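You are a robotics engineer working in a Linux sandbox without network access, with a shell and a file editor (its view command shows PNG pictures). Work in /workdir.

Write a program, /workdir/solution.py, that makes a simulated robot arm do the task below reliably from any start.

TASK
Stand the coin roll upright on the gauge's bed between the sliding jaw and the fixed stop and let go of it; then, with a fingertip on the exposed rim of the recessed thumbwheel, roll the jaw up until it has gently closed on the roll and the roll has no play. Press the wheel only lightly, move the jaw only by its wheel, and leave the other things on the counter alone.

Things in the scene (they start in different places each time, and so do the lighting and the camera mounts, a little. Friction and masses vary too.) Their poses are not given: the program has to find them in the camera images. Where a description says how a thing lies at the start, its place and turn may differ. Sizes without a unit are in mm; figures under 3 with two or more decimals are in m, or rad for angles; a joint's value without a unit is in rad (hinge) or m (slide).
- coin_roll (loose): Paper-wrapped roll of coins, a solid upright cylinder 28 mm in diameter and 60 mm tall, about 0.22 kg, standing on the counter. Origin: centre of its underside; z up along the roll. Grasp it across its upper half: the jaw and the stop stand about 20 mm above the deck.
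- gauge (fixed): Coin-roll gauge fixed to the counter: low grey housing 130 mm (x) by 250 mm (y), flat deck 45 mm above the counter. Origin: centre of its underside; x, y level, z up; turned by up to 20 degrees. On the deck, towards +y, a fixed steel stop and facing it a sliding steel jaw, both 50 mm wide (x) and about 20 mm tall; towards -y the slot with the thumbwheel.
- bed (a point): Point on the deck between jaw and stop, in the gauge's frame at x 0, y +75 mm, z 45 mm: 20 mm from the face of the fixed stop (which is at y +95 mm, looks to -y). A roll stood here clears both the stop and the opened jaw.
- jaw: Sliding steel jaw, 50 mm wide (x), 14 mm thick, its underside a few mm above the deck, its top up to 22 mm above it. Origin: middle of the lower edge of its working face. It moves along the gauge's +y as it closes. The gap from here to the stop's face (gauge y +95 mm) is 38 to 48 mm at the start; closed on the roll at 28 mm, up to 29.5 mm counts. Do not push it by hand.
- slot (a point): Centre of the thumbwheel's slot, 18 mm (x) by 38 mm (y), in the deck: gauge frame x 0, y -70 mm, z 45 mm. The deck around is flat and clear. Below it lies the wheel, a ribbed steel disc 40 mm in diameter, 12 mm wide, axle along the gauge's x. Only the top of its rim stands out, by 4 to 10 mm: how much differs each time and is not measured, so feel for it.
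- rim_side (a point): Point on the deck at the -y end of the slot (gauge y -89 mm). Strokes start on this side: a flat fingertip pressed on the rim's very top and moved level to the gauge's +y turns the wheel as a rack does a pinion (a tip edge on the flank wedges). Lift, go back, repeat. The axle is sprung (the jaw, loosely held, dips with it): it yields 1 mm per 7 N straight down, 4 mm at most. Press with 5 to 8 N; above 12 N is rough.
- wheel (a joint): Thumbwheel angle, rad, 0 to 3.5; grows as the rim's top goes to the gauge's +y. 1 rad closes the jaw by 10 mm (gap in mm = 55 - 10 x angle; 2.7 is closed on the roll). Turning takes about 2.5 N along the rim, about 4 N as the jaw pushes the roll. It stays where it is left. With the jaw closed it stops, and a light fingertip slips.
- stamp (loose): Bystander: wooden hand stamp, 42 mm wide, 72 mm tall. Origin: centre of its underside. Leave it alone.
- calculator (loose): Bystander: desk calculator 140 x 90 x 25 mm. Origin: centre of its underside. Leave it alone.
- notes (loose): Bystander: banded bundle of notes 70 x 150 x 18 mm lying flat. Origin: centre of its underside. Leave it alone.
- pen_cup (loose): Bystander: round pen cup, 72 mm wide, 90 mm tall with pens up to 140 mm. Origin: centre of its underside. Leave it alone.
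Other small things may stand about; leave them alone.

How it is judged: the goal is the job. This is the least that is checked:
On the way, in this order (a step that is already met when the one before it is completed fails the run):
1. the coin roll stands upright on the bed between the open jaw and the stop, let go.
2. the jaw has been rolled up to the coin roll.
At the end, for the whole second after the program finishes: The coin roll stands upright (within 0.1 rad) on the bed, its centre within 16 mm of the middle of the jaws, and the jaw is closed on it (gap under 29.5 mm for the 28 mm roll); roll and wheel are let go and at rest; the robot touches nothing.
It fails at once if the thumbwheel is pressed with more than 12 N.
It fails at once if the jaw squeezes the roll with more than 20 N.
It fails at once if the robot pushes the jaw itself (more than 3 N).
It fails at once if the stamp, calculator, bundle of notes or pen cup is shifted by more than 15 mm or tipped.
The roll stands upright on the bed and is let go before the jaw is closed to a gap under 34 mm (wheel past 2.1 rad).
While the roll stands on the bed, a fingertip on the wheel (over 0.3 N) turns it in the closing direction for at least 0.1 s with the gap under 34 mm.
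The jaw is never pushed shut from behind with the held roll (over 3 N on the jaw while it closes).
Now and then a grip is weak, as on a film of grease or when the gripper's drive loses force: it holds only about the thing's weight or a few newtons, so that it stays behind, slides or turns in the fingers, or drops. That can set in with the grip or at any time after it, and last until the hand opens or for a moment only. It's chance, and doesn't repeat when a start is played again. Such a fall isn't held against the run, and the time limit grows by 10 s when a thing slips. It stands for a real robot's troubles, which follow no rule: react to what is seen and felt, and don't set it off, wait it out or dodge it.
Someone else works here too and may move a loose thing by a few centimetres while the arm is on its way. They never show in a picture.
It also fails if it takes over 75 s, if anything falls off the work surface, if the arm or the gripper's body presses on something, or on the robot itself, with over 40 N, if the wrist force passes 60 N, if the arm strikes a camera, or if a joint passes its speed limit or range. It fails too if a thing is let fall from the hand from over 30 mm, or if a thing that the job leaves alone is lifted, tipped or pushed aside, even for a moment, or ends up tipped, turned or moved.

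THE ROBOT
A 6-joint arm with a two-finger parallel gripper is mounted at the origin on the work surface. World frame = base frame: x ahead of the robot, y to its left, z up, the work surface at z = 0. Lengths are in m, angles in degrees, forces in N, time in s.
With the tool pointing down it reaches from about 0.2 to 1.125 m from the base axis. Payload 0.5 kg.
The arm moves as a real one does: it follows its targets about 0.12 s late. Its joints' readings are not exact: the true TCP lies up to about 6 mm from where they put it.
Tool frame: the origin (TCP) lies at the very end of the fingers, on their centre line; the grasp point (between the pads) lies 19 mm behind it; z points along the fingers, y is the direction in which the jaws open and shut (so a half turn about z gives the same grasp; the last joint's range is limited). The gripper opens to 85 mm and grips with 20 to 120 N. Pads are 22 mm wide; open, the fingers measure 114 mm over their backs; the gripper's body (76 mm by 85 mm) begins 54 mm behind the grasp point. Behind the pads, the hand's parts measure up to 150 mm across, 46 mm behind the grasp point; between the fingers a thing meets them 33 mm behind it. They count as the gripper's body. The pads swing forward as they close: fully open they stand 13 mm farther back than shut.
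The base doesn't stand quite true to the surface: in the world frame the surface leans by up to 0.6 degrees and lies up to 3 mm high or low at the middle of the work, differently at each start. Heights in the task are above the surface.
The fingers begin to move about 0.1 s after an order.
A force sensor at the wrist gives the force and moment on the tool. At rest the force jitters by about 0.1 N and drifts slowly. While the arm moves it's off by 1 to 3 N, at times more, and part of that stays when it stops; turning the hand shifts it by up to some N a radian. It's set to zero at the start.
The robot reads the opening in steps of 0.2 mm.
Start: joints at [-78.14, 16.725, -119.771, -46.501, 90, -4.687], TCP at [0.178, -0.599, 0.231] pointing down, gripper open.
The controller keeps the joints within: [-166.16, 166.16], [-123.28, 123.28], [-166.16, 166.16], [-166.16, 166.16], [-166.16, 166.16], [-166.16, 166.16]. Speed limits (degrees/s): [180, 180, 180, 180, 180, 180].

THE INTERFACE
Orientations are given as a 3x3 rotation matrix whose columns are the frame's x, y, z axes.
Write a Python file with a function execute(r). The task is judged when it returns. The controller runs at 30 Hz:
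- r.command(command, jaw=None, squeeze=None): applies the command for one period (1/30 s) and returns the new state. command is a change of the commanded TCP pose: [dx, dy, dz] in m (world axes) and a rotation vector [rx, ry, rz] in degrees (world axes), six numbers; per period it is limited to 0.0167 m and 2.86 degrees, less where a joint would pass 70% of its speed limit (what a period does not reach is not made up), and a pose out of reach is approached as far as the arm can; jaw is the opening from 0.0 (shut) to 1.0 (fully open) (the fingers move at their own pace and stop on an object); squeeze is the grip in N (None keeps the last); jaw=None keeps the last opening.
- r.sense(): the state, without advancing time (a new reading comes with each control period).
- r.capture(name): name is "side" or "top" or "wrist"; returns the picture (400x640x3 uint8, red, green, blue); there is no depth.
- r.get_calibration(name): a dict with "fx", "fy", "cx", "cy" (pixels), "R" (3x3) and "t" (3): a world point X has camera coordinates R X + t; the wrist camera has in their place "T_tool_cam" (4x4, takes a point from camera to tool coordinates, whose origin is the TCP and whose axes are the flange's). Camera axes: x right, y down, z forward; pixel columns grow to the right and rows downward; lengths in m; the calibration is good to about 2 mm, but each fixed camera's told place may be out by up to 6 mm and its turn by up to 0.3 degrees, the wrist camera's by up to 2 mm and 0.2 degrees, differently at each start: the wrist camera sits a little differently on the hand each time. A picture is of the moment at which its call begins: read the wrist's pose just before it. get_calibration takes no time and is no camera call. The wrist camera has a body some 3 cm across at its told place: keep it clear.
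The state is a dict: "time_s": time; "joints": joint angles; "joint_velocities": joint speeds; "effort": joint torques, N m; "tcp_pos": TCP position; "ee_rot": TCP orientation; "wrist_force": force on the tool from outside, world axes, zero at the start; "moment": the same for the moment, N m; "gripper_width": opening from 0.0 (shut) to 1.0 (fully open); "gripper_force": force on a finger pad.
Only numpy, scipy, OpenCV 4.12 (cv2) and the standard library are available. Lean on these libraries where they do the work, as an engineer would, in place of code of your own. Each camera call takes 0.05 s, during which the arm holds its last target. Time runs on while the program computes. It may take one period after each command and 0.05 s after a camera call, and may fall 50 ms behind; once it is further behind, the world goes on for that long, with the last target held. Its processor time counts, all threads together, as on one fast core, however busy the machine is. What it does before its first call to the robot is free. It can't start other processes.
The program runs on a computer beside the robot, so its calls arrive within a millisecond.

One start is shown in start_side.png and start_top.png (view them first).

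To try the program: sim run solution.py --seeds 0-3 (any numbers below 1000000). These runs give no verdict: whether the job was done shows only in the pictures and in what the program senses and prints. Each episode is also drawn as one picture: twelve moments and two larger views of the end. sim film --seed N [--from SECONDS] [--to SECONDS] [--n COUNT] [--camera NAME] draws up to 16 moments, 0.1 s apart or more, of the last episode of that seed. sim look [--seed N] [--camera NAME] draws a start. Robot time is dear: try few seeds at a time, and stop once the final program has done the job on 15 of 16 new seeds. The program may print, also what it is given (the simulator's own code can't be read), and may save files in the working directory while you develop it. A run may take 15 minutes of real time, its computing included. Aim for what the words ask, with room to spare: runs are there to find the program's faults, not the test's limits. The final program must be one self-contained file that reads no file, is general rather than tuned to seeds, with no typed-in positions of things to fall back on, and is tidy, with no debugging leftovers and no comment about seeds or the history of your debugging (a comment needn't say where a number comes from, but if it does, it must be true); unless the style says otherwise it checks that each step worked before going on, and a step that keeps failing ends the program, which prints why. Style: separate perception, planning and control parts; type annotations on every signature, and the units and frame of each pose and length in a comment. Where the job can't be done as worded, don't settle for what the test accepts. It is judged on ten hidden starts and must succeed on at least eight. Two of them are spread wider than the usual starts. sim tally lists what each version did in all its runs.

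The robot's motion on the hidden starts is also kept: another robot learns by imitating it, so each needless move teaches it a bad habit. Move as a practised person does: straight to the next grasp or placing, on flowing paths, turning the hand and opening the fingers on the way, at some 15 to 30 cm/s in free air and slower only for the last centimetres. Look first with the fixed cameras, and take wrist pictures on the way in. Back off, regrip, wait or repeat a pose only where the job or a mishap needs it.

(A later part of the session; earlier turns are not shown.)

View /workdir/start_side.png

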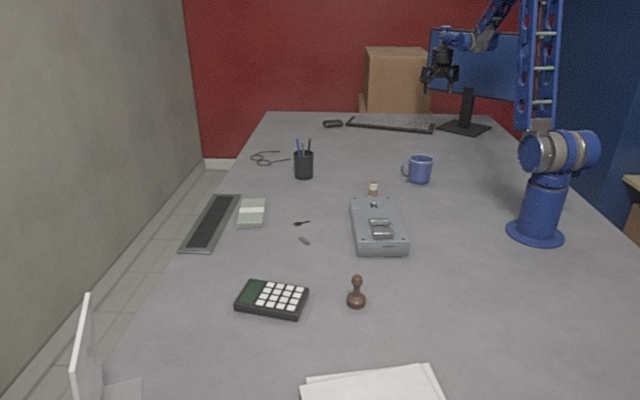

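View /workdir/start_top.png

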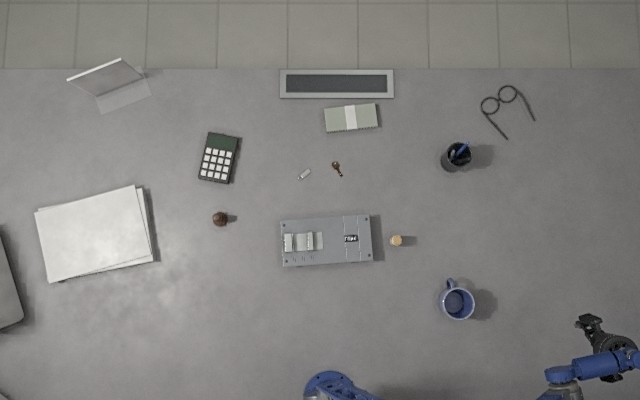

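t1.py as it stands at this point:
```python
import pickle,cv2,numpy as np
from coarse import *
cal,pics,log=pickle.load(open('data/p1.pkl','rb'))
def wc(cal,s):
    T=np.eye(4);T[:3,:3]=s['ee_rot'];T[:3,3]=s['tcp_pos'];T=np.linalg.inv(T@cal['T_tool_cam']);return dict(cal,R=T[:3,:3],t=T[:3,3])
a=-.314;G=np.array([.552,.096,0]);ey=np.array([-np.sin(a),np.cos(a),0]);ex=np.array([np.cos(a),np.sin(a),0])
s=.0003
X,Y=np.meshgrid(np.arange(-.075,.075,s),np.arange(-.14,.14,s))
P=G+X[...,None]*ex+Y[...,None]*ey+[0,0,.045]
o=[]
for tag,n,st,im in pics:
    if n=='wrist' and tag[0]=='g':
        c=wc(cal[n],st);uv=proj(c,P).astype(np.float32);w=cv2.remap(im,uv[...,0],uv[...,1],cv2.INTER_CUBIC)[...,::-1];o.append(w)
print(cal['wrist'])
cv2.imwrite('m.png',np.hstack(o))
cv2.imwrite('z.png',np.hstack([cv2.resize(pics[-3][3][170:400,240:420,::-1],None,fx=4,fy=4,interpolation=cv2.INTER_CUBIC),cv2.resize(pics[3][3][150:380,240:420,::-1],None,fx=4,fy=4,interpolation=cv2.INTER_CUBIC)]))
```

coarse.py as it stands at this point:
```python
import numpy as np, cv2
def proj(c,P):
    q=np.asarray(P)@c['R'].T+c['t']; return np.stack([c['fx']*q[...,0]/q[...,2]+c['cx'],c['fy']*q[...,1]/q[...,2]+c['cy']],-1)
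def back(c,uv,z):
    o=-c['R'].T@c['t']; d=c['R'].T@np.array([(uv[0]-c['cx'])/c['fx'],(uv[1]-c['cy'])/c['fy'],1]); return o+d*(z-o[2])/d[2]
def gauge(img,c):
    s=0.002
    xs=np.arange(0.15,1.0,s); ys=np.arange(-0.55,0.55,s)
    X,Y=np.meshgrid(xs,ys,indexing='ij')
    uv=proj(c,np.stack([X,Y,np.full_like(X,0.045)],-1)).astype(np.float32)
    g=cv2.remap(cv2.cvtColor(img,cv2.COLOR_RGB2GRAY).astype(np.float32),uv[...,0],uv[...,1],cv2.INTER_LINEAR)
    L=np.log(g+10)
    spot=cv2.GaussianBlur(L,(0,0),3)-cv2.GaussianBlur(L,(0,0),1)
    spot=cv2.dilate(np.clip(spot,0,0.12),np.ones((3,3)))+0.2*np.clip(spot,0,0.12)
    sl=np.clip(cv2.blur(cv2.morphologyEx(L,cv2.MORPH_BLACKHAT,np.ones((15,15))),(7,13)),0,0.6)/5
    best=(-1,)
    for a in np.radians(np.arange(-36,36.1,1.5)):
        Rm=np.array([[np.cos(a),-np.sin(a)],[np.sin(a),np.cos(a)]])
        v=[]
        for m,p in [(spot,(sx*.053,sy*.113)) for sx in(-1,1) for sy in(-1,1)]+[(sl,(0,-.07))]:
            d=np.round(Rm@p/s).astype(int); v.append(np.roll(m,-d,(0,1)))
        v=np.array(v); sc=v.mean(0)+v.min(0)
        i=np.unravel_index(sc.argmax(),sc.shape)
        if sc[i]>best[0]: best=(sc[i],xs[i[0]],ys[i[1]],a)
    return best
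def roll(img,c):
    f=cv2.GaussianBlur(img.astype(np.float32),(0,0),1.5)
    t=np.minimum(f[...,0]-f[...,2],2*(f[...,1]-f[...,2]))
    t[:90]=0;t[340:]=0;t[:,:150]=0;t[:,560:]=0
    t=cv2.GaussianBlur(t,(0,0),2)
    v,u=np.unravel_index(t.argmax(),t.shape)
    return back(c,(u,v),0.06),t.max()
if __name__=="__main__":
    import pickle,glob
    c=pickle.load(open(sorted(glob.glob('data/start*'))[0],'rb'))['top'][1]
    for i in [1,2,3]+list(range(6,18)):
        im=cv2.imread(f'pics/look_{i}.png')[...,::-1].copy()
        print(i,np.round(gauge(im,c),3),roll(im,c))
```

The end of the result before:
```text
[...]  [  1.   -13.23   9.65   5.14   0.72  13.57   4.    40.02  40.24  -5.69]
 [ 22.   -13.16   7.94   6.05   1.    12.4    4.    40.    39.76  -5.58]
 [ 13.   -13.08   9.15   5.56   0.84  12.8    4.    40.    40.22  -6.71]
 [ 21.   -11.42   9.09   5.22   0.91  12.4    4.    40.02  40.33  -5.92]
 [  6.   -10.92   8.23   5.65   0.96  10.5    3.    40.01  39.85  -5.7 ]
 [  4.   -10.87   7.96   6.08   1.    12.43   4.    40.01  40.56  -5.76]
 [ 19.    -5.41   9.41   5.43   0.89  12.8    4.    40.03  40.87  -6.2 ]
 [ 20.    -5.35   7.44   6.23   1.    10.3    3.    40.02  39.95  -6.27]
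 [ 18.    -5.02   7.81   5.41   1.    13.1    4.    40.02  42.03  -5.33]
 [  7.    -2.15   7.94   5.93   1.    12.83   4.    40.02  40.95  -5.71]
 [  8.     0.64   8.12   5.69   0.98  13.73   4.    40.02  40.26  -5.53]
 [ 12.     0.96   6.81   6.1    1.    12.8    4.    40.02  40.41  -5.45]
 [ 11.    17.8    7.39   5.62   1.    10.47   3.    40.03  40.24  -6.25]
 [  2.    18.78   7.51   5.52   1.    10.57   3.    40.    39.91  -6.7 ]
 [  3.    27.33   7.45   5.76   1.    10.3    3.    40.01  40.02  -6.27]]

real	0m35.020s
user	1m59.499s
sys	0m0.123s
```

```bash
cd /workdir; cat > solution.py <<'E'
"""Stand a coin roll in the gauge and close the jaw on it with the thumbwheel.

Lengths are in m, angles in rad, forces in N and times in s unless a comment says otherwise.
Frames: "world" is the robot's base frame, "tool" has its origin at the fingertips (z along the
fingers, y across the pads), "gauge" has its origin at the middle of the deck's surface.
"""
from __future__ import annotations

from dataclasses import dataclass
from typing import Any, Callable

import cv2
import numpy as np
from scipy.interpolate import BSpline
from scipy.optimize import least_squares
from scipy.spatial.transform import Rotation

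Array = np.ndarray

PERIOD = 1 / 30
UP = np.array([0.0, 0.0, 1.0])  # world

# The roll (m).
ROLL_RADIUS = 0.014
ROLL_LENGTH = 0.060
COIN_RADIUS = 0.0127  # the brass disc that shows at the roll's end

# The gauge (m; points in the gauge frame).
DECK_HEIGHT = 0.045  # above the counter
DECK_HALF = np.array([0.065, 0.125])
BED = np.array([0.0, 0.075, 0.0])
SLOT = np.array([0.0, -0.070, 0.0])
SCREWS = np.array([[x, y, 0.0] for y in (-0.115, 0.115) for x in (-0.050, 0.050)])
SCREW_RADIUS = 0.0037
PLAIN_DECK = np.array([[x, y, 0.0] for x, y in ((0, -0.03), (-0.04, -0.02), (0.04, -0.02), (0.045, 0.05),
                                                (-0.04, -0.07), (0.04, -0.07), (0, -0.108))])
RIM_MAX_HEIGHT = 0.010
MAX_RIM_TRAVEL = 0.040  # closes the widest starting gap

# The hand and the arm (m).
FULL_OPENING = 0.085
GRASP_DEPTH = 0.028  # how far the fingertips reach down past the roll's top
SHOULDER_HEIGHT, UPPER_ARM, FOREARM = 0.2419, 0.5574, 0.4589  # fitted to joint and TCP readings


class StepFailed(Exception):
    """A step of the job did not work; the message says why."""


def unit(v: Array) -> Array:
    """The direction of a vector."""
    return v / np.linalg.norm(v)


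def ramp(x: float) -> float:
    """x limited to 0..1."""
    return min(1.0, max(0.0, x))


def ease(x: float) -> float:
    """A smooth step from 0 to 1 over x = 0..1."""
    x = ramp(x)
    return x * x * (3 - 2 * x)


# --------------------------------------------------------------------------------------------------
# Perception
# --------------------------------------------------------------------------------------------------

@dataclass
class Gauge:
    """The gauge's pose."""
    origin: Array  # middle of the deck's surface, world, m
    yaw: float  # about world z, rad

    @property
    def axes(self) -> Array:
        """Columns: the gauge's x, y, z in the world."""
        c, s = np.cos(self.yaw), np.sin(self.yaw)
        return np.array([[c, -s, 0.0], [s, c, 0.0], [0.0, 0.0, 1.0]])

    def to_world(self, points: Array) -> Array:
        """Gauge frame to world, m."""
        return points @ self.axes.T + self.origin

    def to_local(self, points: Array) -> Array:
        """World to gauge frame, m."""
        return (points - self.origin) @ self.axes


@dataclass
class View:
    """A picture together with the camera that took it."""
    image: Array  # RGB
    intrinsics: Array  # 3x3, px
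    axes: Array  # columns: the camera's x, y, z in the world
    eye: Array  # the camera's place, world, m

    def project(self, points: Array) -> Array:
        """World points (m) to pixels."""
        h = (points - self.eye) @ (self.axes @ self.intrinsics.T)
        return h[..., :2] / h[..., 2:]

    def rays(self, pixels: Array) -> Array:
        """Unit directions (world) through pixels."""
        h = np.concatenate([pixels, np.ones_like(pixels[..., :1])], axis=-1)
        d = h @ (self.axes @ np.linalg.inv(self.intrinsics)).T
        return d / np.linalg.norm(d, axis=-1, keepdims=True)

    def on_level(self, pixels: Array, z: float) -> Array:
        """Where the pixels' rays meet the level plane at height z (world, m)."""
        d = self.rays(pixels)
        return self.eye + d * (z - self.eye[2]) / d[..., 2:]

    def rectify(self, corner: Array, col_step: Array, row_step: Array, size: tuple[int, int]) -> Array:
        """Float RGB picture (size: columns, rows) whose pixel (c, r) shows the point
        corner + c * col_step + r * row_step (world, m)."""
        warp = self.intrinsics @ self.axes.T @ np.column_stack([col_step, row_step, corner - self.eye])
        return cv2.warpPerspective(self.image, warp, size,
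                                   flags=cv2.INTER_LINEAR | cv2.WARP_INVERSE_MAP).astype(np.float32)

    def sees(self, point: Array, margin: float) -> bool:
        """Whether a world point (m) lies at least `margin` px inside the picture."""
        u, v = self.project(point)
        rows, cols = self.image.shape[:2]
        return bool((point - self.eye) @ self.axes[:, 2] > 0
                    and margin < u < cols - margin and margin < v < rows - margin)


MAP_CORNER = np.array([0.15, -0.65])  # the part of the counter that is searched: world x, y, m
MAP_CELL = 0.0025  # m
MAP_SIZE = (500, 310)  # columns (along y), rows (along x)


def counter_map(top: View, z: float) -> Array:
    """The work area as seen on the level plane at height z (world, m)."""
    return top.rectify(np.r_[MAP_CORNER, z], np.array([0, MAP_CELL, 0]), np.array([MAP_CELL, 0, 0]), MAP_SIZE)


def grey(image: Array) -> Array:
    """Brightness of an RGB picture."""
    return cv2.cvtColor(image, cv2.COLOR_RGB2GRAY)


def brassiness(image: Array) -> Array:
    """How yellow-brown each pixel of a float RGB picture is; about 0 on anything grey."""
    red, green, blue = cv2.split(image)
    return np.minimum(red - blue, 2 * (green - blue))


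def find_gauge(top: View) -> Gauge:
    """Search the top picture for four dark screws and a slot on an otherwise plain deck."""
    level = np.log(grey(counter_map(top, DECK_HEIGHT)) + 10)
    spots = np.clip(cv2.GaussianBlur(level, (0, 0), 2.5) - cv2.GaussianBlur(level, (0, 0), 0.8), 0, 0.12)
    spots = cv2.GaussianBlur(cv2.dilate(spots, np.ones((2, 2), np.uint8)), (0, 0), 0.7)
    dark = cv2.morphologyEx(level, cv2.MORPH_BLACKHAT, np.ones((11, 11), np.uint8))
    slots = np.minimum(cv2.blur(dark, (13, 7)), 0.5) * 0.2
    busy = cv2.blur(np.abs(level - cv2.blur(level, (7, 7))), (5, 5))
    cues = [(spots / 4, SCREWS), (slots, SLOT[None]), (-2 * busy / len(PLAIN_DECK), PLAIN_DECK)]
    edge = 52  # cells; half the deck's diagonal
    rows, cols = level.shape[0] - 2 * edge, level.shape[1] - 2 * edge
    best_score, best = 0.0, None
    for yaw in np.radians(np.arange(-40, 40.1, 1.25)):
        turned = Gauge(np.zeros(3), yaw)
        score = np.zeros((rows, cols), np.float32)
        for cue, points in cues:
            for i, j in np.round(turned.to_world(points)[:, :2] / MAP_CELL).astype(int) + edge:
                score += cue[i:i + rows, j:j + cols]
        _, peak, _, (col, row) = cv2.minMaxLoc(score)
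        if peak > best_score:
            xy = MAP_CORNER + (np.array([row, col]) + edge) * MAP_CELL
            best_score, best = peak, Gauge(np.r_[xy, DECK_HEIGHT], yaw)
    if best is None:
        raise StepFailed("the gauge is not in the top picture")
    return best


def find_screws(view: View, gauge: Gauge) -> list[tuple[View, Array, Array]]:
    """The deck's screws that show in a wrist picture: (view, point in the gauge frame (m), pixel)."""
    cell, half, reach = 0.0005, 12, 30  # m per cell; template and search half-widths in cells
    grid = np.hypot(*np.mgrid[-half:half + 1, -half:half + 1])
    template = np.clip(grid - SCREW_RADIUS / cell, -1, 1).astype(np.float32)
    steps = gauge.axes.T[:2] * cell
    found = []
    for screw in SCREWS:
        centre = gauge.to_world(screw)
        if not view.sees(centre, 15):
            continue
        side = 2 * (half + reach) + 1
        patch = grey(view.rectify(centre - (half + reach) * steps.sum(0), *steps, (side, side)))
        match = cv2.matchTemplate(patch, template, cv2.TM_CCOEFF_NORMED)
        peak = match.max()
        if peak > 0.8:
            blob = cv2.moments(np.maximum(match - 0.85 * peak, 0))
            shift = np.array([blob["m10"], blob["m01"]]) / blob["m00"] - reach
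            found.append((view, screw, view.project(centre + shift @ steps)))
    return found


def fit_gauge(sightings: list[tuple[View, Array, Array]], guess: Gauge) -> Gauge:
    """The pose that best explains the screw sightings, held weakly to `guess`."""
    start = np.r_[guess.origin, guess.yaw]
    spread = np.array([0.01, 0.01, 0.006, 0.03])  # m, m, m, rad

    def residuals(pose: Array) -> Array:
        gauge = Gauge(pose[:3], pose[3])
        errors = [(view.project(gauge.to_world(screw)) - pixel) / 0.7 for view, screw, pixel in sightings]
        return np.concatenate(errors + [(pose - start) / spread])

    pose = least_squares(residuals, start, loss="soft_l1", x_scale=spread, max_nfev=15, ftol=1e-4).x
    return Gauge(pose[:3], pose[3])


def find_roll(top: View) -> Array:
    """Centre of the standing roll's top (world, m), from the top picture."""
    brass = brassiness(counter_map(top, ROLL_LENGTH))
    blobs = cv2.GaussianBlur(brass, (0, 0), 2) - cv2.GaussianBlur(brass, (0, 0), 8)
    _, peak, _, (col, row) = cv2.minMaxLoc(blobs)
    if peak < 12:
        raise StepFailed("the coin roll is not in the top picture")
    return np.r_[MAP_CORNER + np.array([row, col]) * MAP_CELL, ROLL_LENGTH]


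def find_coin(view: View, near: Array, reach: float) -> Array | None:
    """Centre (world, m) of the level brass disc on the roll's top, looked for within `reach` (m) of
    `near` (world, m) in a wrist picture. Its apparent size gives its distance."""
    if not view.sees(near, -50):
        return None
    cell = 0.0005  # m
    half = int((reach + ROLL_RADIUS) / cell)
    corner = near - np.array([half, half, 0]) * cell
    steps = np.eye(3)[:2] * cell
    patch = cv2.GaussianBlur(view.rectify(corner, *steps, (2 * half + 1,) * 2), (0, 0), 1)
    brass = brassiness(patch)
    _, peak, _, (col, row) = cv2.minMaxLoc(cv2.blur(brass, (31, 31)))
    if peak < 15:
        return None
    bright = patch[..., 0] > 0.65 * np.median(patch[max(row - 8, 0):row + 9, max(col - 8, 0):col + 9, 0])
    mask = cv2.morphologyEx(((brass > peak / 2) & bright).astype(np.uint8), cv2.MORPH_OPEN, np.ones((5, 5), np.uint8))
    outlines = cv2.findContours(mask, cv2.RETR_EXTERNAL, cv2.CHAIN_APPROX_NONE)[0]
    if not outlines:
        return None
    outline = max(outlines, key=cv2.contourArea)[:, 0].astype(float)

    def off_circle(circle: Array) -> Array:
        return np.linalg.norm(outline - circle[:2], axis=1) - circle[2]

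    fit = least_squares(off_circle, np.r_[outline.mean(0), COIN_RADIUS / cell], loss="cauchy", max_nfev=15, ftol=1e-4)
    scale = COIN_RADIUS / ((fit.x[2] + 0.5) * cell)
    if np.mean(np.abs(fit.fun) < 1.5) < 0.7 or not 0.75 < scale < 1.35:
        return None
    return view.eye + (corner + fit.x[:2] @ steps - view.eye) * scale


def find_bystanders(top: View) -> Array:
    """Points (world x, y, m) covered by dark or strongly coloured things, which may be tall."""
    image = cv2.GaussianBlur(counter_map(top, 0.07), (0, 0), 1)
    level = grey(image)
    mask = (level < 0.5 * np.median(level)) | (image[..., 2] - image[..., 0] > 25)
    mask = cv2.morphologyEx(mask.astype(np.uint8), cv2.MORPH_OPEN, np.ones((5, 5), np.uint8))
    return MAP_CORNER + np.argwhere(mask[::2, ::2]) * 2 * MAP_CELL


# --------------------------------------------------------------------------------------------------
# Planning
# --------------------------------------------------------------------------------------------------

def pointing_down(yaw: float) -> Array:
    """Tool axes (world) with the fingers down and closing along the x of a frame turned by `yaw`;
    the wrist camera is on that frame's -y side."""
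    c, s = np.cos(yaw), np.sin(yaw)
    return np.array([[s, -c, 0.0], [-c, -s, 0.0], [0.0, 0.0, -1.0]])


def distance_to_segment(points: Array, a: Array, b: Array) -> float:
    """The least distance (m) from any of the points to the segment ab (all world x, y, m)."""
    along = np.clip((points - a) @ (b - a) / max((b - a) @ (b - a), 1e-9), 0, 1)
    return float(np.linalg.norm(points - a - along[:, None] * (b - a), axis=1).min(initial=1.0))


def grasp_yaw(roll_top: Array, gauge: Gauge, bystanders: Array) -> float:
    """The hand's yaw for the grasp at `roll_top` (world, m): the gauge's own, unless the hand has to
    turn to keep clear of the housing or a bystander."""
    def cost(turn: float) -> float:
        across = pointing_down(gauge.yaw + turn)[:, 1]
        room = distance_to_segment(bystanders, (roll_top - 0.06 * across)[:2], (roll_top + 0.06 * across)[:2])
        fingers = gauge.to_local(roll_top + np.outer([-0.04, 0.04], across))
        housing = np.linalg.norm(np.maximum(np.abs(fingers[:, :2]) - DECK_HALF, 0), axis=1).min()
        return max(0.0, 0.05 - room) + max(0.0, 0.03 - housing) + 0.005 * abs(turn)

    return gauge.yaw + min(np.radians(np.arange(-90, 91, 10)), key=cost)


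def safe_height(start: Array, goal: Array, bystanders: Array) -> float:
    """The height (world z, m) at which a thing's underside passes safely from start to goal (world, m)."""
    return 0.165 if distance_to_segment(bystanders, start[:2], goal[:2]) < 0.07 else 0.085


class Path:
    """A smooth curve guided by a polygon (world, m), with a speed for each place along it."""
    ACCELERATION = 0.7  # m/s^2

    def __init__(self, polygon: list[Array], speed: float = 0.28, end_speed: float = 0.01) -> None:
        degree = min(2, len(polygon) - 1)
        knots = np.r_[[0] * degree, np.linspace(0, 1, len(polygon) - degree + 1), [1] * degree]
        self.points = BSpline(knots, np.array(polygon), degree)(np.linspace(0, 1, 200))  # world, m
        steps = np.diff(self.points, axis=0)
        lengths = np.linalg.norm(steps, axis=1) + 1e-9
        self.distances = np.r_[0, np.cumsum(lengths)]  # m
        self.length = float(self.distances[-1])  # m
        bends = np.linalg.norm(np.diff(steps / lengths[:, None], axis=0), axis=1) / lengths[1:] + 1e-9  # 1/m
        limits = np.r_[0.02 ** 2, np.minimum(speed ** 2, 1.3 * self.ACCELERATION / bends), end_speed ** 2]
        apart = np.abs(self.distances[:, None] - self.distances)
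        self.speeds = np.sqrt((limits + 2 * self.ACCELERATION * apart).min(axis=1))  # m/s
        self.times = np.r_[0, np.cumsum(2 * lengths / (self.speeds[1:] + self.speeds[:-1]))]  # s

    def at(self, time: float) -> tuple[Array, float]:
        """The place (world, m) and the distance still to go (m) at a time after the start."""
        place = np.array([np.interp(time, self.times, column) for column in self.points.T])
        return place, self.length - float(np.interp(time, self.times, self.distances))


# --------------------------------------------------------------------------------------------------
# Control
# --------------------------------------------------------------------------------------------------

class Arm:
    """The robot, with a record of the pose it has been ordered to take."""

    def __init__(self, robot: Any) -> None:
        self.robot = robot
        self.state = robot.sense()
        self.target = self.position.copy()  # ordered TCP place, world, m
        self.target_axes = self.axes.copy()  # ordered tool axes, world
        self.opening = FULL_OPENING  # ordered, m
        self.calibrations = {name: robot.get_calibration(name) for name in ("top", "side", "wrist")}

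    @property
    def time(self) -> float:
        """Time of the last reading, s."""
        return self.state["time_s"]

    @property
    def position(self) -> Array:
        """Measured TCP place, world, m."""
        return np.asarray(self.state["tcp_pos"])

    @property
    def axes(self) -> Array:
        """Measured tool axes, world."""
        return np.asarray(self.state["ee_rot"])

    @property
    def force(self) -> Array:
        """Force on the tool, world, N."""
        return np.asarray(self.state["wrist_force"])

    @property
    def width(self) -> float:
        """Measured opening, m."""
        return self.state["gripper_width"] * FULL_OPENING

    def look(self, name: str) -> View:
        """Take a picture."""
        cal = self.calibrations[name]
        if name == "wrist":
            self.state = self.robot.sense()
            mount = np.asarray(cal["T_tool_cam"])
            axes, eye = self.axes @ mount[:3, :3], self.position + self.axes @ mount[:3, 3]
        else:
            axes = np.asarray(cal["R"]).T
            eye = -axes @ np.asarray(cal["t"])
        intrinsics = np.array([[cal["fx"], 0, cal["cx"]], [0, cal["fy"], cal["cy"]], [0, 0, 1]])
        return View(self.robot.capture(name), intrinsics, axes, eye)

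    def shift(self, move: Array, turn: Array) -> None:
        """For one period, change the order by a move (world, m) and a rotation vector (world, rad)."""
        move = move * min(1.0, 0.0160 / max(np.linalg.norm(move), 1e-9))
        turn = turn * min(1.0, 0.045 / max(np.linalg.norm(turn), 1e-9))
        self.target = self.target + move
        self.target_axes = Rotation.from_rotvec(turn).as_matrix() @ self.target_axes
        self.state = self.robot.command(np.r_[move, np.degrees(turn)], jaw=self.opening / FULL_OPENING, squeeze=50.0)

    def order(self, place: Array, axes: Array) -> None:
        """For one period, order the TCP to a place (world, m) with the given tool axes (world)."""
        self.shift(place - self.target, Rotation.from_matrix(axes @ self.target_axes.T).as_rotvec())

    def hold(self) -> None:
        """Keep the order for one period."""
        self.shift(np.zeros(3), np.zeros(3))

    def jacobian(self) -> Array:
        """6x4: the TCP's move (world, m) and turn (world, rad) per rad of base, shoulder, elbow and wrist
        pitch. The base's turn is left out, as the last joint takes it back."""
        base, shoulder, elbow = np.radians(self.state["joints"][:3])
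        out = np.array([np.cos(base), np.sin(base), 0.0])
        side = np.cross(UP, out)
        at_shoulder = SHOULDER_HEIGHT * UP
        at_elbow = at_shoulder + UPPER_ARM * (np.sin(shoulder) * out + np.cos(shoulder) * UP)
        at_wrist = at_elbow + FOREARM * (np.sin(shoulder - elbow) * out + np.cos(shoulder - elbow) * UP)
        spins = np.array([UP, side, -side, side])
        moves = np.cross(spins, self.position - np.array([at_shoulder, at_shoulder, at_elbow, at_wrist]))
        spins[0] = 0
        return np.hstack([moves, spins]).T

    def follow(self, path: Path, axes: Array, watch: Callable[[float], Array | None] | None = None) -> None:
        """Run along a path while turning to `axes` (world). `watch` is called each period with the distance
        to go (m) and may return a corrected end point (world, m), which the rest of the path is bent to."""
        first_axes = self.target_axes
        turn = Rotation.from_matrix(axes @ first_axes.T).as_rotvec()
        wanted, eased, bend = np.zeros((3, 3))  # the correction and two stages of its smoothing, world, m
        clock, last, to_go = 0.0, self.robot.sense()["time_s"] - PERIOD, path.length
        while clock < path.times[-1] or np.linalg.norm(wanted - bend) > 0.0005:
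            now = self.robot.sense()["time_s"]
            dt, last = min(now - last, 0.1), now
            eased = eased + (wanted - eased) * (1 - np.exp(-dt / 0.07))
            bend = bend + (eased - bend) * (1 - np.exp(-dt / 0.07))
            astray = np.linalg.norm((wanted - bend)[:2])
            clock += dt * (1.0 if to_go > 0.09 else ramp(1.5 - astray / 0.005))
            place, to_go = path.at(clock)
            turned = ease(clock / (0.8 * path.times[-1]))
            self.order(place + bend, Rotation.from_rotvec(turn * turned).as_matrix() @ first_axes)
            end = watch(to_go) if watch else None
            if end is not None:
                wanted = end - path.points[-1]

    def settle(self, tolerance: float = 0.0015) -> None:
        """Let the arm catch up with its order to within `tolerance` (m)."""
        for _ in range(12):
            if np.linalg.norm(self.position - self.target) < tolerance:
                return
            self.hold()

    def feel_down(self, speed: float, depth: float, threshold: float) -> Array | None:
        """Go straight down at `speed` (m/s), by `depth` (m) at most, until the upward force has risen by
        `threshold` (N). Returns the force reading (world, N) from before the touch, or None if there was none."""
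        readings = [self.force]
        for _ in range(int(depth / speed / PERIOD)):
            self.shift(-UP * speed * PERIOD, np.zeros(3))
            free = np.median(readings[-12:], axis=0)
            if self.force[2] - free[2] > threshold:
                return free
            readings.append(self.force)
        return None


class Thumb:
    """Works the wheel with the shut fingertips.

    Every joint sticks for some tenths of a degree when it reverses, which is several mm at the fingertip and
    far more than the wheel's spring allows. So on the wheel the fingertip is only pressed harder by the shoulder
    and only eased by the wrist, each turning on the way it turned in the descent, and it leaves the wheel by a
    brisk turn of the shoulder alone.
    """
    PRESS = 6.6  # N
    HALF_STROKE = 0.0075  # m; the fingertip is flat for 11 mm either side of the TCP
    SPEED = 0.015  # m/s
    STALL = 5.2  # N along the rim

    def __init__(self, arm: Arm, gauge: Gauge) -> None:
        self.arm, self.gauge = arm, gauge
        self.across, self.along = gauge.axes.T[:2]  # world

    def start_point(self) -> Array:
        """The point on the deck (world, m) above which a stroke begins."""
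        return self.gauge.to_world(SLOT) - self.HALF_STROKE * self.along

    def progress(self) -> float:
        """How far (m) the fingertip is past the wheel's axle."""
        return float((self.arm.position - self.gauge.to_world(SLOT)) @ self.along)

    def stroke(self, zero: Array) -> tuple[float, bool]:
        """From a first touch, press and roll the rim along. `zero` is the force reading without contact
        (world, N). Returns the travel (m) and whether the wheel stalled."""
        arm = self.arm
        begin, rolling, stalled = self.progress(), 0, 0
        for _ in range(150):
            force = arm.force - zero
            jacobian = arm.jacobian()
            rates = np.radians(arm.state["joint_velocities"][:4])
            stalled = stalled + 1 if -force @ self.along > self.STALL else 0
            if stalled >= 2 or self.progress() > self.HALF_STROKE - 0.001 or force[2] > 10:
                break
            rolling += rolling > 0 or force[2] > 5
            speed = self.SPEED * ramp(rolling / 3) * ramp((force[2] - 3) / 2) * ramp((9.5 - force[2]) / 1.5)
            excess = force[2] - 200 * jacobian[2] @ rates - self.PRESS
            rise = np.clip(0.0025 * excess, -0.006, 0.012)
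            arm.shift(*np.split(jacobian @ self.joint_rates(jacobian, rates, speed, rise, force) * PERIOD, 2))
        return self.progress() - begin, stalled >= 2

    def joint_rates(self, jacobian: Array, measured: Array, speed: float, rise: float, force: Array) -> Array:
        """Rates (rad/s) of the first four joints that move the fingertip along the rim at `speed` and up at
        `rise` (m/s) and yield to a side force (world, N), reversing neither the shoulder nor the wrist."""
        base, shoulder, elbow, wrist = range(4)
        velocity = self.along * speed + UP * rise
        plan = np.linalg.solve(jacobian[:3, [base, elbow, shoulder]], velocity)
        if plan[2] < 0:
            plan = np.linalg.solve(jacobian[:3, [base, elbow, wrist]], velocity)
        rates = np.zeros(4)
        rates[base] = plan[0]
        rates[elbow] = plan[1] + 0.002 * (force @ self.across) / (jacobian[:3, elbow] @ self.across)
        missing = rise - jacobian[2, elbow] * (0.6 * measured[elbow] + 0.4 * rates[elbow])
        joint = shoulder if missing < 0 else wrist
        rates[joint] = missing / jacobian[2, joint]
        return rates

    def lift(self, rim_height: float) -> None:
        """Take the fingertip off the rim, whose top is at `rim_height` (world z, m)."""
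        for i in range(15):
            twist = self.arm.jacobian()[:, 1] * -np.radians(0.4 if i < 3 else 0.1)
            self.arm.shift(twist[:3], twist[3:])
            if self.arm.position[2] > rim_height + 0.001:
                return
        raise StepFailed("the fingertip did not come off the wheel")


# --------------------------------------------------------------------------------------------------
# The job
# --------------------------------------------------------------------------------------------------

class Job:
    """The steps of the task and what is known about the scene."""
    GRASP_OPENING = 0.060  # m

    def __init__(self, robot: Any) -> None:
        self.arm = Arm(robot)
        top = self.arm.look("top")
        self.gauge = find_gauge(top)
        self.bystanders = find_bystanders(top)  # world x, y, m
        self.roll_top = find_roll(top)  # world, m
        self.in_hand = np.zeros(3)  # the held roll's top, tool frame, m
        self.sightings: list[tuple[View, Array, Array]] = []
        self.last_look = -1.0  # s

    def glance(self, interval: float) -> View | None:
        """A wrist picture, if the last one is at least `interval` (s) old."""
        if self.arm.time - self.last_look < interval:
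            return None
        self.last_look = self.arm.time
        return self.arm.look("wrist")

    def update_gauge(self, view: View) -> None:
        """Improve the gauge's pose with a wrist picture."""
        seen = find_screws(view, self.gauge)
        if seen:
            self.sightings = (self.sightings + seen)[-8:]
            self.gauge = fit_gauge(self.sightings, self.gauge)
        print("gauge", round(self.arm.time, 2), len(seen), np.round(self.gauge.origin * 1e3, 1), round(np.degrees(self.gauge.yaw), 2))  # DEV

    def pick(self) -> None:
        """Go to the roll, following it with the wrist camera, and grip it."""
        arm = self.arm

        def watch(to_go: float) -> Array | None:
            view = self.glance(0.25) if 0.02 < to_go < 0.25 else None
            seen = find_coin(view, self.roll_top, 0.07) if view else None
            if view: print("coin", round(arm.time, 2), round(to_go, 3), None if seen is None else np.round(seen * 1e3, 1))  # DEV
            if seen is None:
                return None
            self.roll_top = seen
            return seen - GRASP_DEPTH * UP

        arm.opening = self.GRASP_OPENING
        goal = self.roll_top - GRASP_DEPTH * UP
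        arm.follow(Path([arm.target, goal + 0.17 * UP, goal + 0.03 * UP, goal]),
                   pointing_down(grasp_yaw(self.roll_top, self.gauge, self.bystanders)), watch)
        arm.settle(0.004)
        arm.opening = 0.0
        for _ in range(30):
            arm.hold()
            if arm.state["gripper_force"] > 25:
                break
        seen = find_coin(arm.look("wrist"), self.roll_top, 0.02)
        self.in_hand = (seen - arm.position) @ arm.axes
        print("grip", arm.time, arm.width, arm.state["gripper_force"], np.round(self.in_hand * 1e3, 1), np.round(seen * 1e3, 1))  # DEV

    def place(self) -> None:
        """Carry the roll to the bed, stand it there and let go."""
        arm = self.arm

        def above_bed() -> Array:
            return self.gauge.to_world(BED) + (ROLL_LENGTH + 0.005) * UP - pointing_down(self.gauge.yaw) @ self.in_hand

        def watch(to_go: float) -> Array | None:
            view = self.glance(0.3) if 0.02 < to_go < path.length - 0.04 else None
            if view is None:
                return None
            seen = find_coin(view, arm.position + arm.axes @ self.in_hand, 0.02)
            print("held", None if seen is None else np.round((seen - arm.position) @ arm.axes * 1e3, 1), arm.state["gripper_force"], arm.width)  # DEV
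            self.update_gauge(view)
            return above_bed()

        start, goal = arm.target, above_bed()
        cruise = safe_height(start, goal, self.bystanders) + ROLL_LENGTH - GRASP_DEPTH + 0.012
        way = unit(goal - start - (goal - start)[2] * UP)
        over_start, over_goal = np.r_[start[:2], cruise], np.r_[goal[:2], cruise]
        path = Path([start, over_start, over_start + 0.05 * way, over_goal - 0.03 * way, over_goal, goal + 0.012 * UP, goal],
                    end_speed=0.015)
        arm.follow(path, pointing_down(self.gauge.yaw), watch)
        if arm.feel_down(0.015, 0.02, 3.0) is None:
            raise StepFailed("the roll did not meet the bed")
        print("set", arm.time, np.round(self.gauge.to_local(arm.position + arm.axes @ self.in_hand) * 1e3, 1))  # DEV
        arm.opening = 0.055
        for _ in range(20):
            arm.hold()
            if arm.width > 0.040:
                break

    def close_jaw(self) -> None:
        """Go over to the wheel and roll it until the jaw is closed on the roll."""
        arm = self.arm
        axes = pointing_down(self.gauge.yaw)

        def above_wheel() -> Array:
            return Thumb(arm, self.gauge).start_point() + (RIM_MAX_HEIGHT + 0.004) * UP

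        def watch(to_go: float) -> Array | None:
            if to_go < 0.12:
                arm.opening = 0.0
            view = self.glance(0.25) if to_go > 0.01 else None
            if view is None:
                return None
            seen = find_coin(view, self.gauge.to_world(BED) + ROLL_LENGTH * UP, 0.02)
            print("left", None if seen is None else np.round(self.gauge.to_local(seen) * 1e3, 1))  # DEV
            self.update_gauge(view)
            return above_wheel()

        goal = above_wheel()
        arm.follow(Path([arm.target, arm.target + 0.045 * UP, goal + 0.04 * UP, goal]), axes, watch)
        thumb = Thumb(arm, self.gauge)
        travel = 0.0
        for _ in range(6):
            zero = arm.feel_down(0.007, 0.022, 1.2)
            if zero is None:
                raise StepFailed("the fingertip did not meet the wheel")
            rim_height = arm.position[2]
            print("touch", round(arm.time, 2), np.round(self.gauge.to_local(arm.position) * 1e3, 1), np.round(zero, 2))  # DEV
            moved, stalled = thumb.stroke(zero)
            thumb.lift(rim_height)
            travel += moved
            print("stroke", round(arm.time, 2), round(moved * 1e3, 1), stalled)  # DEV
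            if stalled or travel > MAX_RIM_TRAVEL + 0.008:
                break
            again = np.r_[thumb.start_point()[:2], rim_height]
            arm.follow(Path([arm.target, (arm.target + again) / 2 + 0.004 * UP, again + 0.007 * UP, again + 0.003 * UP], 0.06), axes)
        arm.opening = 0.06
        end = self.gauge.to_world(np.array([0, 0.03, 0.11]))
        arm.follow(Path([arm.target, arm.target + 0.09 * UP, end]), axes)
        arm.settle()
        arm.look("wrist"); arm.look("top"); arm.look("side")  # DEV


def execute(r: Any) -> None:
    """Do the job; if a step keeps failing, stop and say why."""
    cv2.setNumThreads(1)
    try:
        job = Job(r)
        print("start", np.round(job.gauge.origin * 1e3, 1), np.degrees(job.gauge.yaw), job.roll_top, r.sense()["time_s"])  # DEV
        job.pick()
        job.place()
        job.close_jaw()
    except StepFailed as failure:
        print(f"Stopped: {failure}.")
E
cat > rec_tail.py <<'E'

_execute=execute
class _Rec:
    def __init__(s,r): s.r=r;s.log=[];s.pics=[];s.P=r.sense()['tcp_pos'].copy();s.n=0
    def sense(s): return s.r.sense()
    def get_calibration(s,n): return s.r.get_calibration(n)
    def capture(s,n):
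        st=s.r.sense();im=s.r.capture(n);s.pics.append((n,st,im));return im
    def command(s,c,jaw=None,squeeze=None):
        s.P=s.P+c[:3]
        if '_tamper' in globals(): c,jaw,squeeze=_tamper(s,c,jaw,squeeze)
        st=s.r.command(c,jaw=jaw,squeeze=squeeze);s.log.append((s.P,jaw,st));return st
def execute(r):
    import pickle,time
    w=_Rec(r);cal={n:r.get_calibration(n) for n in('top','side','wrist')}
    try:_execute(w)
    finally:
        fn=f'/workdir/data/run_{time.time_ns()//1000000%100000000}.pkl';print(fn);pickle.dump((cal,w.pics,w.log),open(fn,'wb'))
E
cat > dev.sh <<'E'
#!/bin/bash
cd /workdir; cat solution.py rec_tail.py $2 > dev.py; sim run dev.py --seeds $1
E
chmod +x dev.sh
cat > tu.py <<'E'
import pickle,glob,cv2,numpy as np,time,os
from solution import *
np.set_printoptions(precision=1,suppress=True,linewidth=170)
def mk(cal,n,st,im):
    c=cal[n];K=np.array([[c['fx'],0,c['cx']],[0,c['fy'],c['cy']],[0,0,1]])
    if n=='wrist':
        m=c['T_tool_cam'];return View(im,K,st['ee_rot']@m[:3,:3],st['tcp_pos']+st['ee_rot']@m[:3,3])
    return View(im,K,c['R'].T,-c['R'].T@c['t'])
def runs(): return sorted(glob.glob('data/run_*'),key=os.path.getmtime)
def load(f): return pickle.load(open(f,'rb'))
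def grid(ims,n):
    ims=list(ims)+[np.zeros_like(ims[0])]*(-len(ims)%n);return np.vstack([np.hstack(ims[i:i+n]) for i in range(0,len(ims),n)])
E
python3 - <<'E'
from tu import *
cal,pics,log=load('data/p1.pkl');out=[]
for i in [1,2,3]+list(range(6,18)):
    v=mk(cal,'top',None,cv2.imread(f'pics/look_{i}.png')[...,::-1].copy());t=time.time()
    g=find_gauge(v);r=find_roll(v);b=find_bystanders(v);y=grasp_yaw(r,g,b);t=time.time()-t
    im=v.image[...,::-1].copy()
    for p in list(g.to_world(SCREWS))+[r]:cv2.circle(im,v.project(p).round().astype(int),6,(0,0,255))
    for p in b:cv2.circle(im,v.project(np.r_[p,.07]).round().astype(int),0,(0,255,0))
    out.append(im[70:370,150:520]);print(i,g.origin*1e3,np.degrees([g.yaw,y]),r*1e3,round(t,3))
cv2.imwrite('m.png',grid(out,4))
g=find_gauge(mk(cal,'top',None,pics[0][3]));r=find_roll(mk(cal,'top',None,pics[0][3]));S=[]
for tag,n,st,im in pics:
    if n=='wrist':
        v=mk(cal,n,st,im);t=time.time();c=find_coin(v,r,.07);t1=time.time();s=find_screws(v,g);S+=s
        if s:g=fit_gauge(S,g)
        print(tag,None if c is None else c*1e3,len(s),g.origin*1e3,np.degrees(g.yaw),t1-t,time.time()-t1)
E
```

View /workdir/m.png

```text
1 [652.5 117.5  45. ] [-18.8 -28.8] [ 562.5 -307.5   60. ] 0.051
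2 [550.  60.  45.] [20. 20.] [ 487.5 -175.    60. ] 0.039
3 [552.5 100.   45. ] [-16.2 -16.2] [ 557.5 -310.    60. ] 0.04
6 [585. -90.  45.] [2.5 2.5] [ 515. -385.   60.] 0.052
7 [570. -55.  45.] [-16.2 -16.2] [ 607.5 -270.    60. ] 0.052
8 [535. -25.  45.] [-7.5 -7.5] [ 497.5 -325.    60. ] 0.051
9 [637.5 -15.   45. ] [-5. -5.] [ 470.  -232.5   60. ] 0.052
10 [637.5 -37.5  45. ] [-11.2 -11.2] [ 427.5 -375.    60. ] 0.052
11 [427.5 197.5  45. ] [10. 10.] [ 490. -265.   60.] 0.051
12 [687.5 -80.   45. ] [13.8 13.8] [ 440.  -412.5   60. ] 0.051
13 [577.5  42.5  45. ] [-15. -15.] [ 482.5 -340.    60. ] 0.052
14 [505. 105.  45.] [-17.5 -17.5] [ 507.5 -417.5   60. ] 0.053
15 [485.   -2.5  45. ] [-12.5 -12.5] [ 457.5 -327.5   60. ] 0.039
16 [540.  -47.5  45. ] [-7.5 -7.5] [ 585.  -437.5   60. ] 0.039
17 [670.  75.  45.] [13.8 13.8] [ 492.5 -205.    60. ] 0.041
r1 [ 548.7 -311.6   46.5] 0 [552.5 100.   45. ] -16.25 0.005690097808837891 0.00018310546875
r2 [ 565.6 -320.9   49.7] 0 [552.5 100.   45. ] -16.25 0.006200551986694336 0.00021719932556152344
g1 None 2 [544.6  93.9  43.3] -16.46879803990508 1.52587890625e-05 0.0059528350830078125
g2 None 0 [544.6  93.9  43.3] -16.46879803990508 1.3113021850585938e-05 0.0006074905395507812
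g3 None 2 [544.   93.8  42.8] -16.429805292110732 1.0967254638671875e-05 0.0029799938201904297
```

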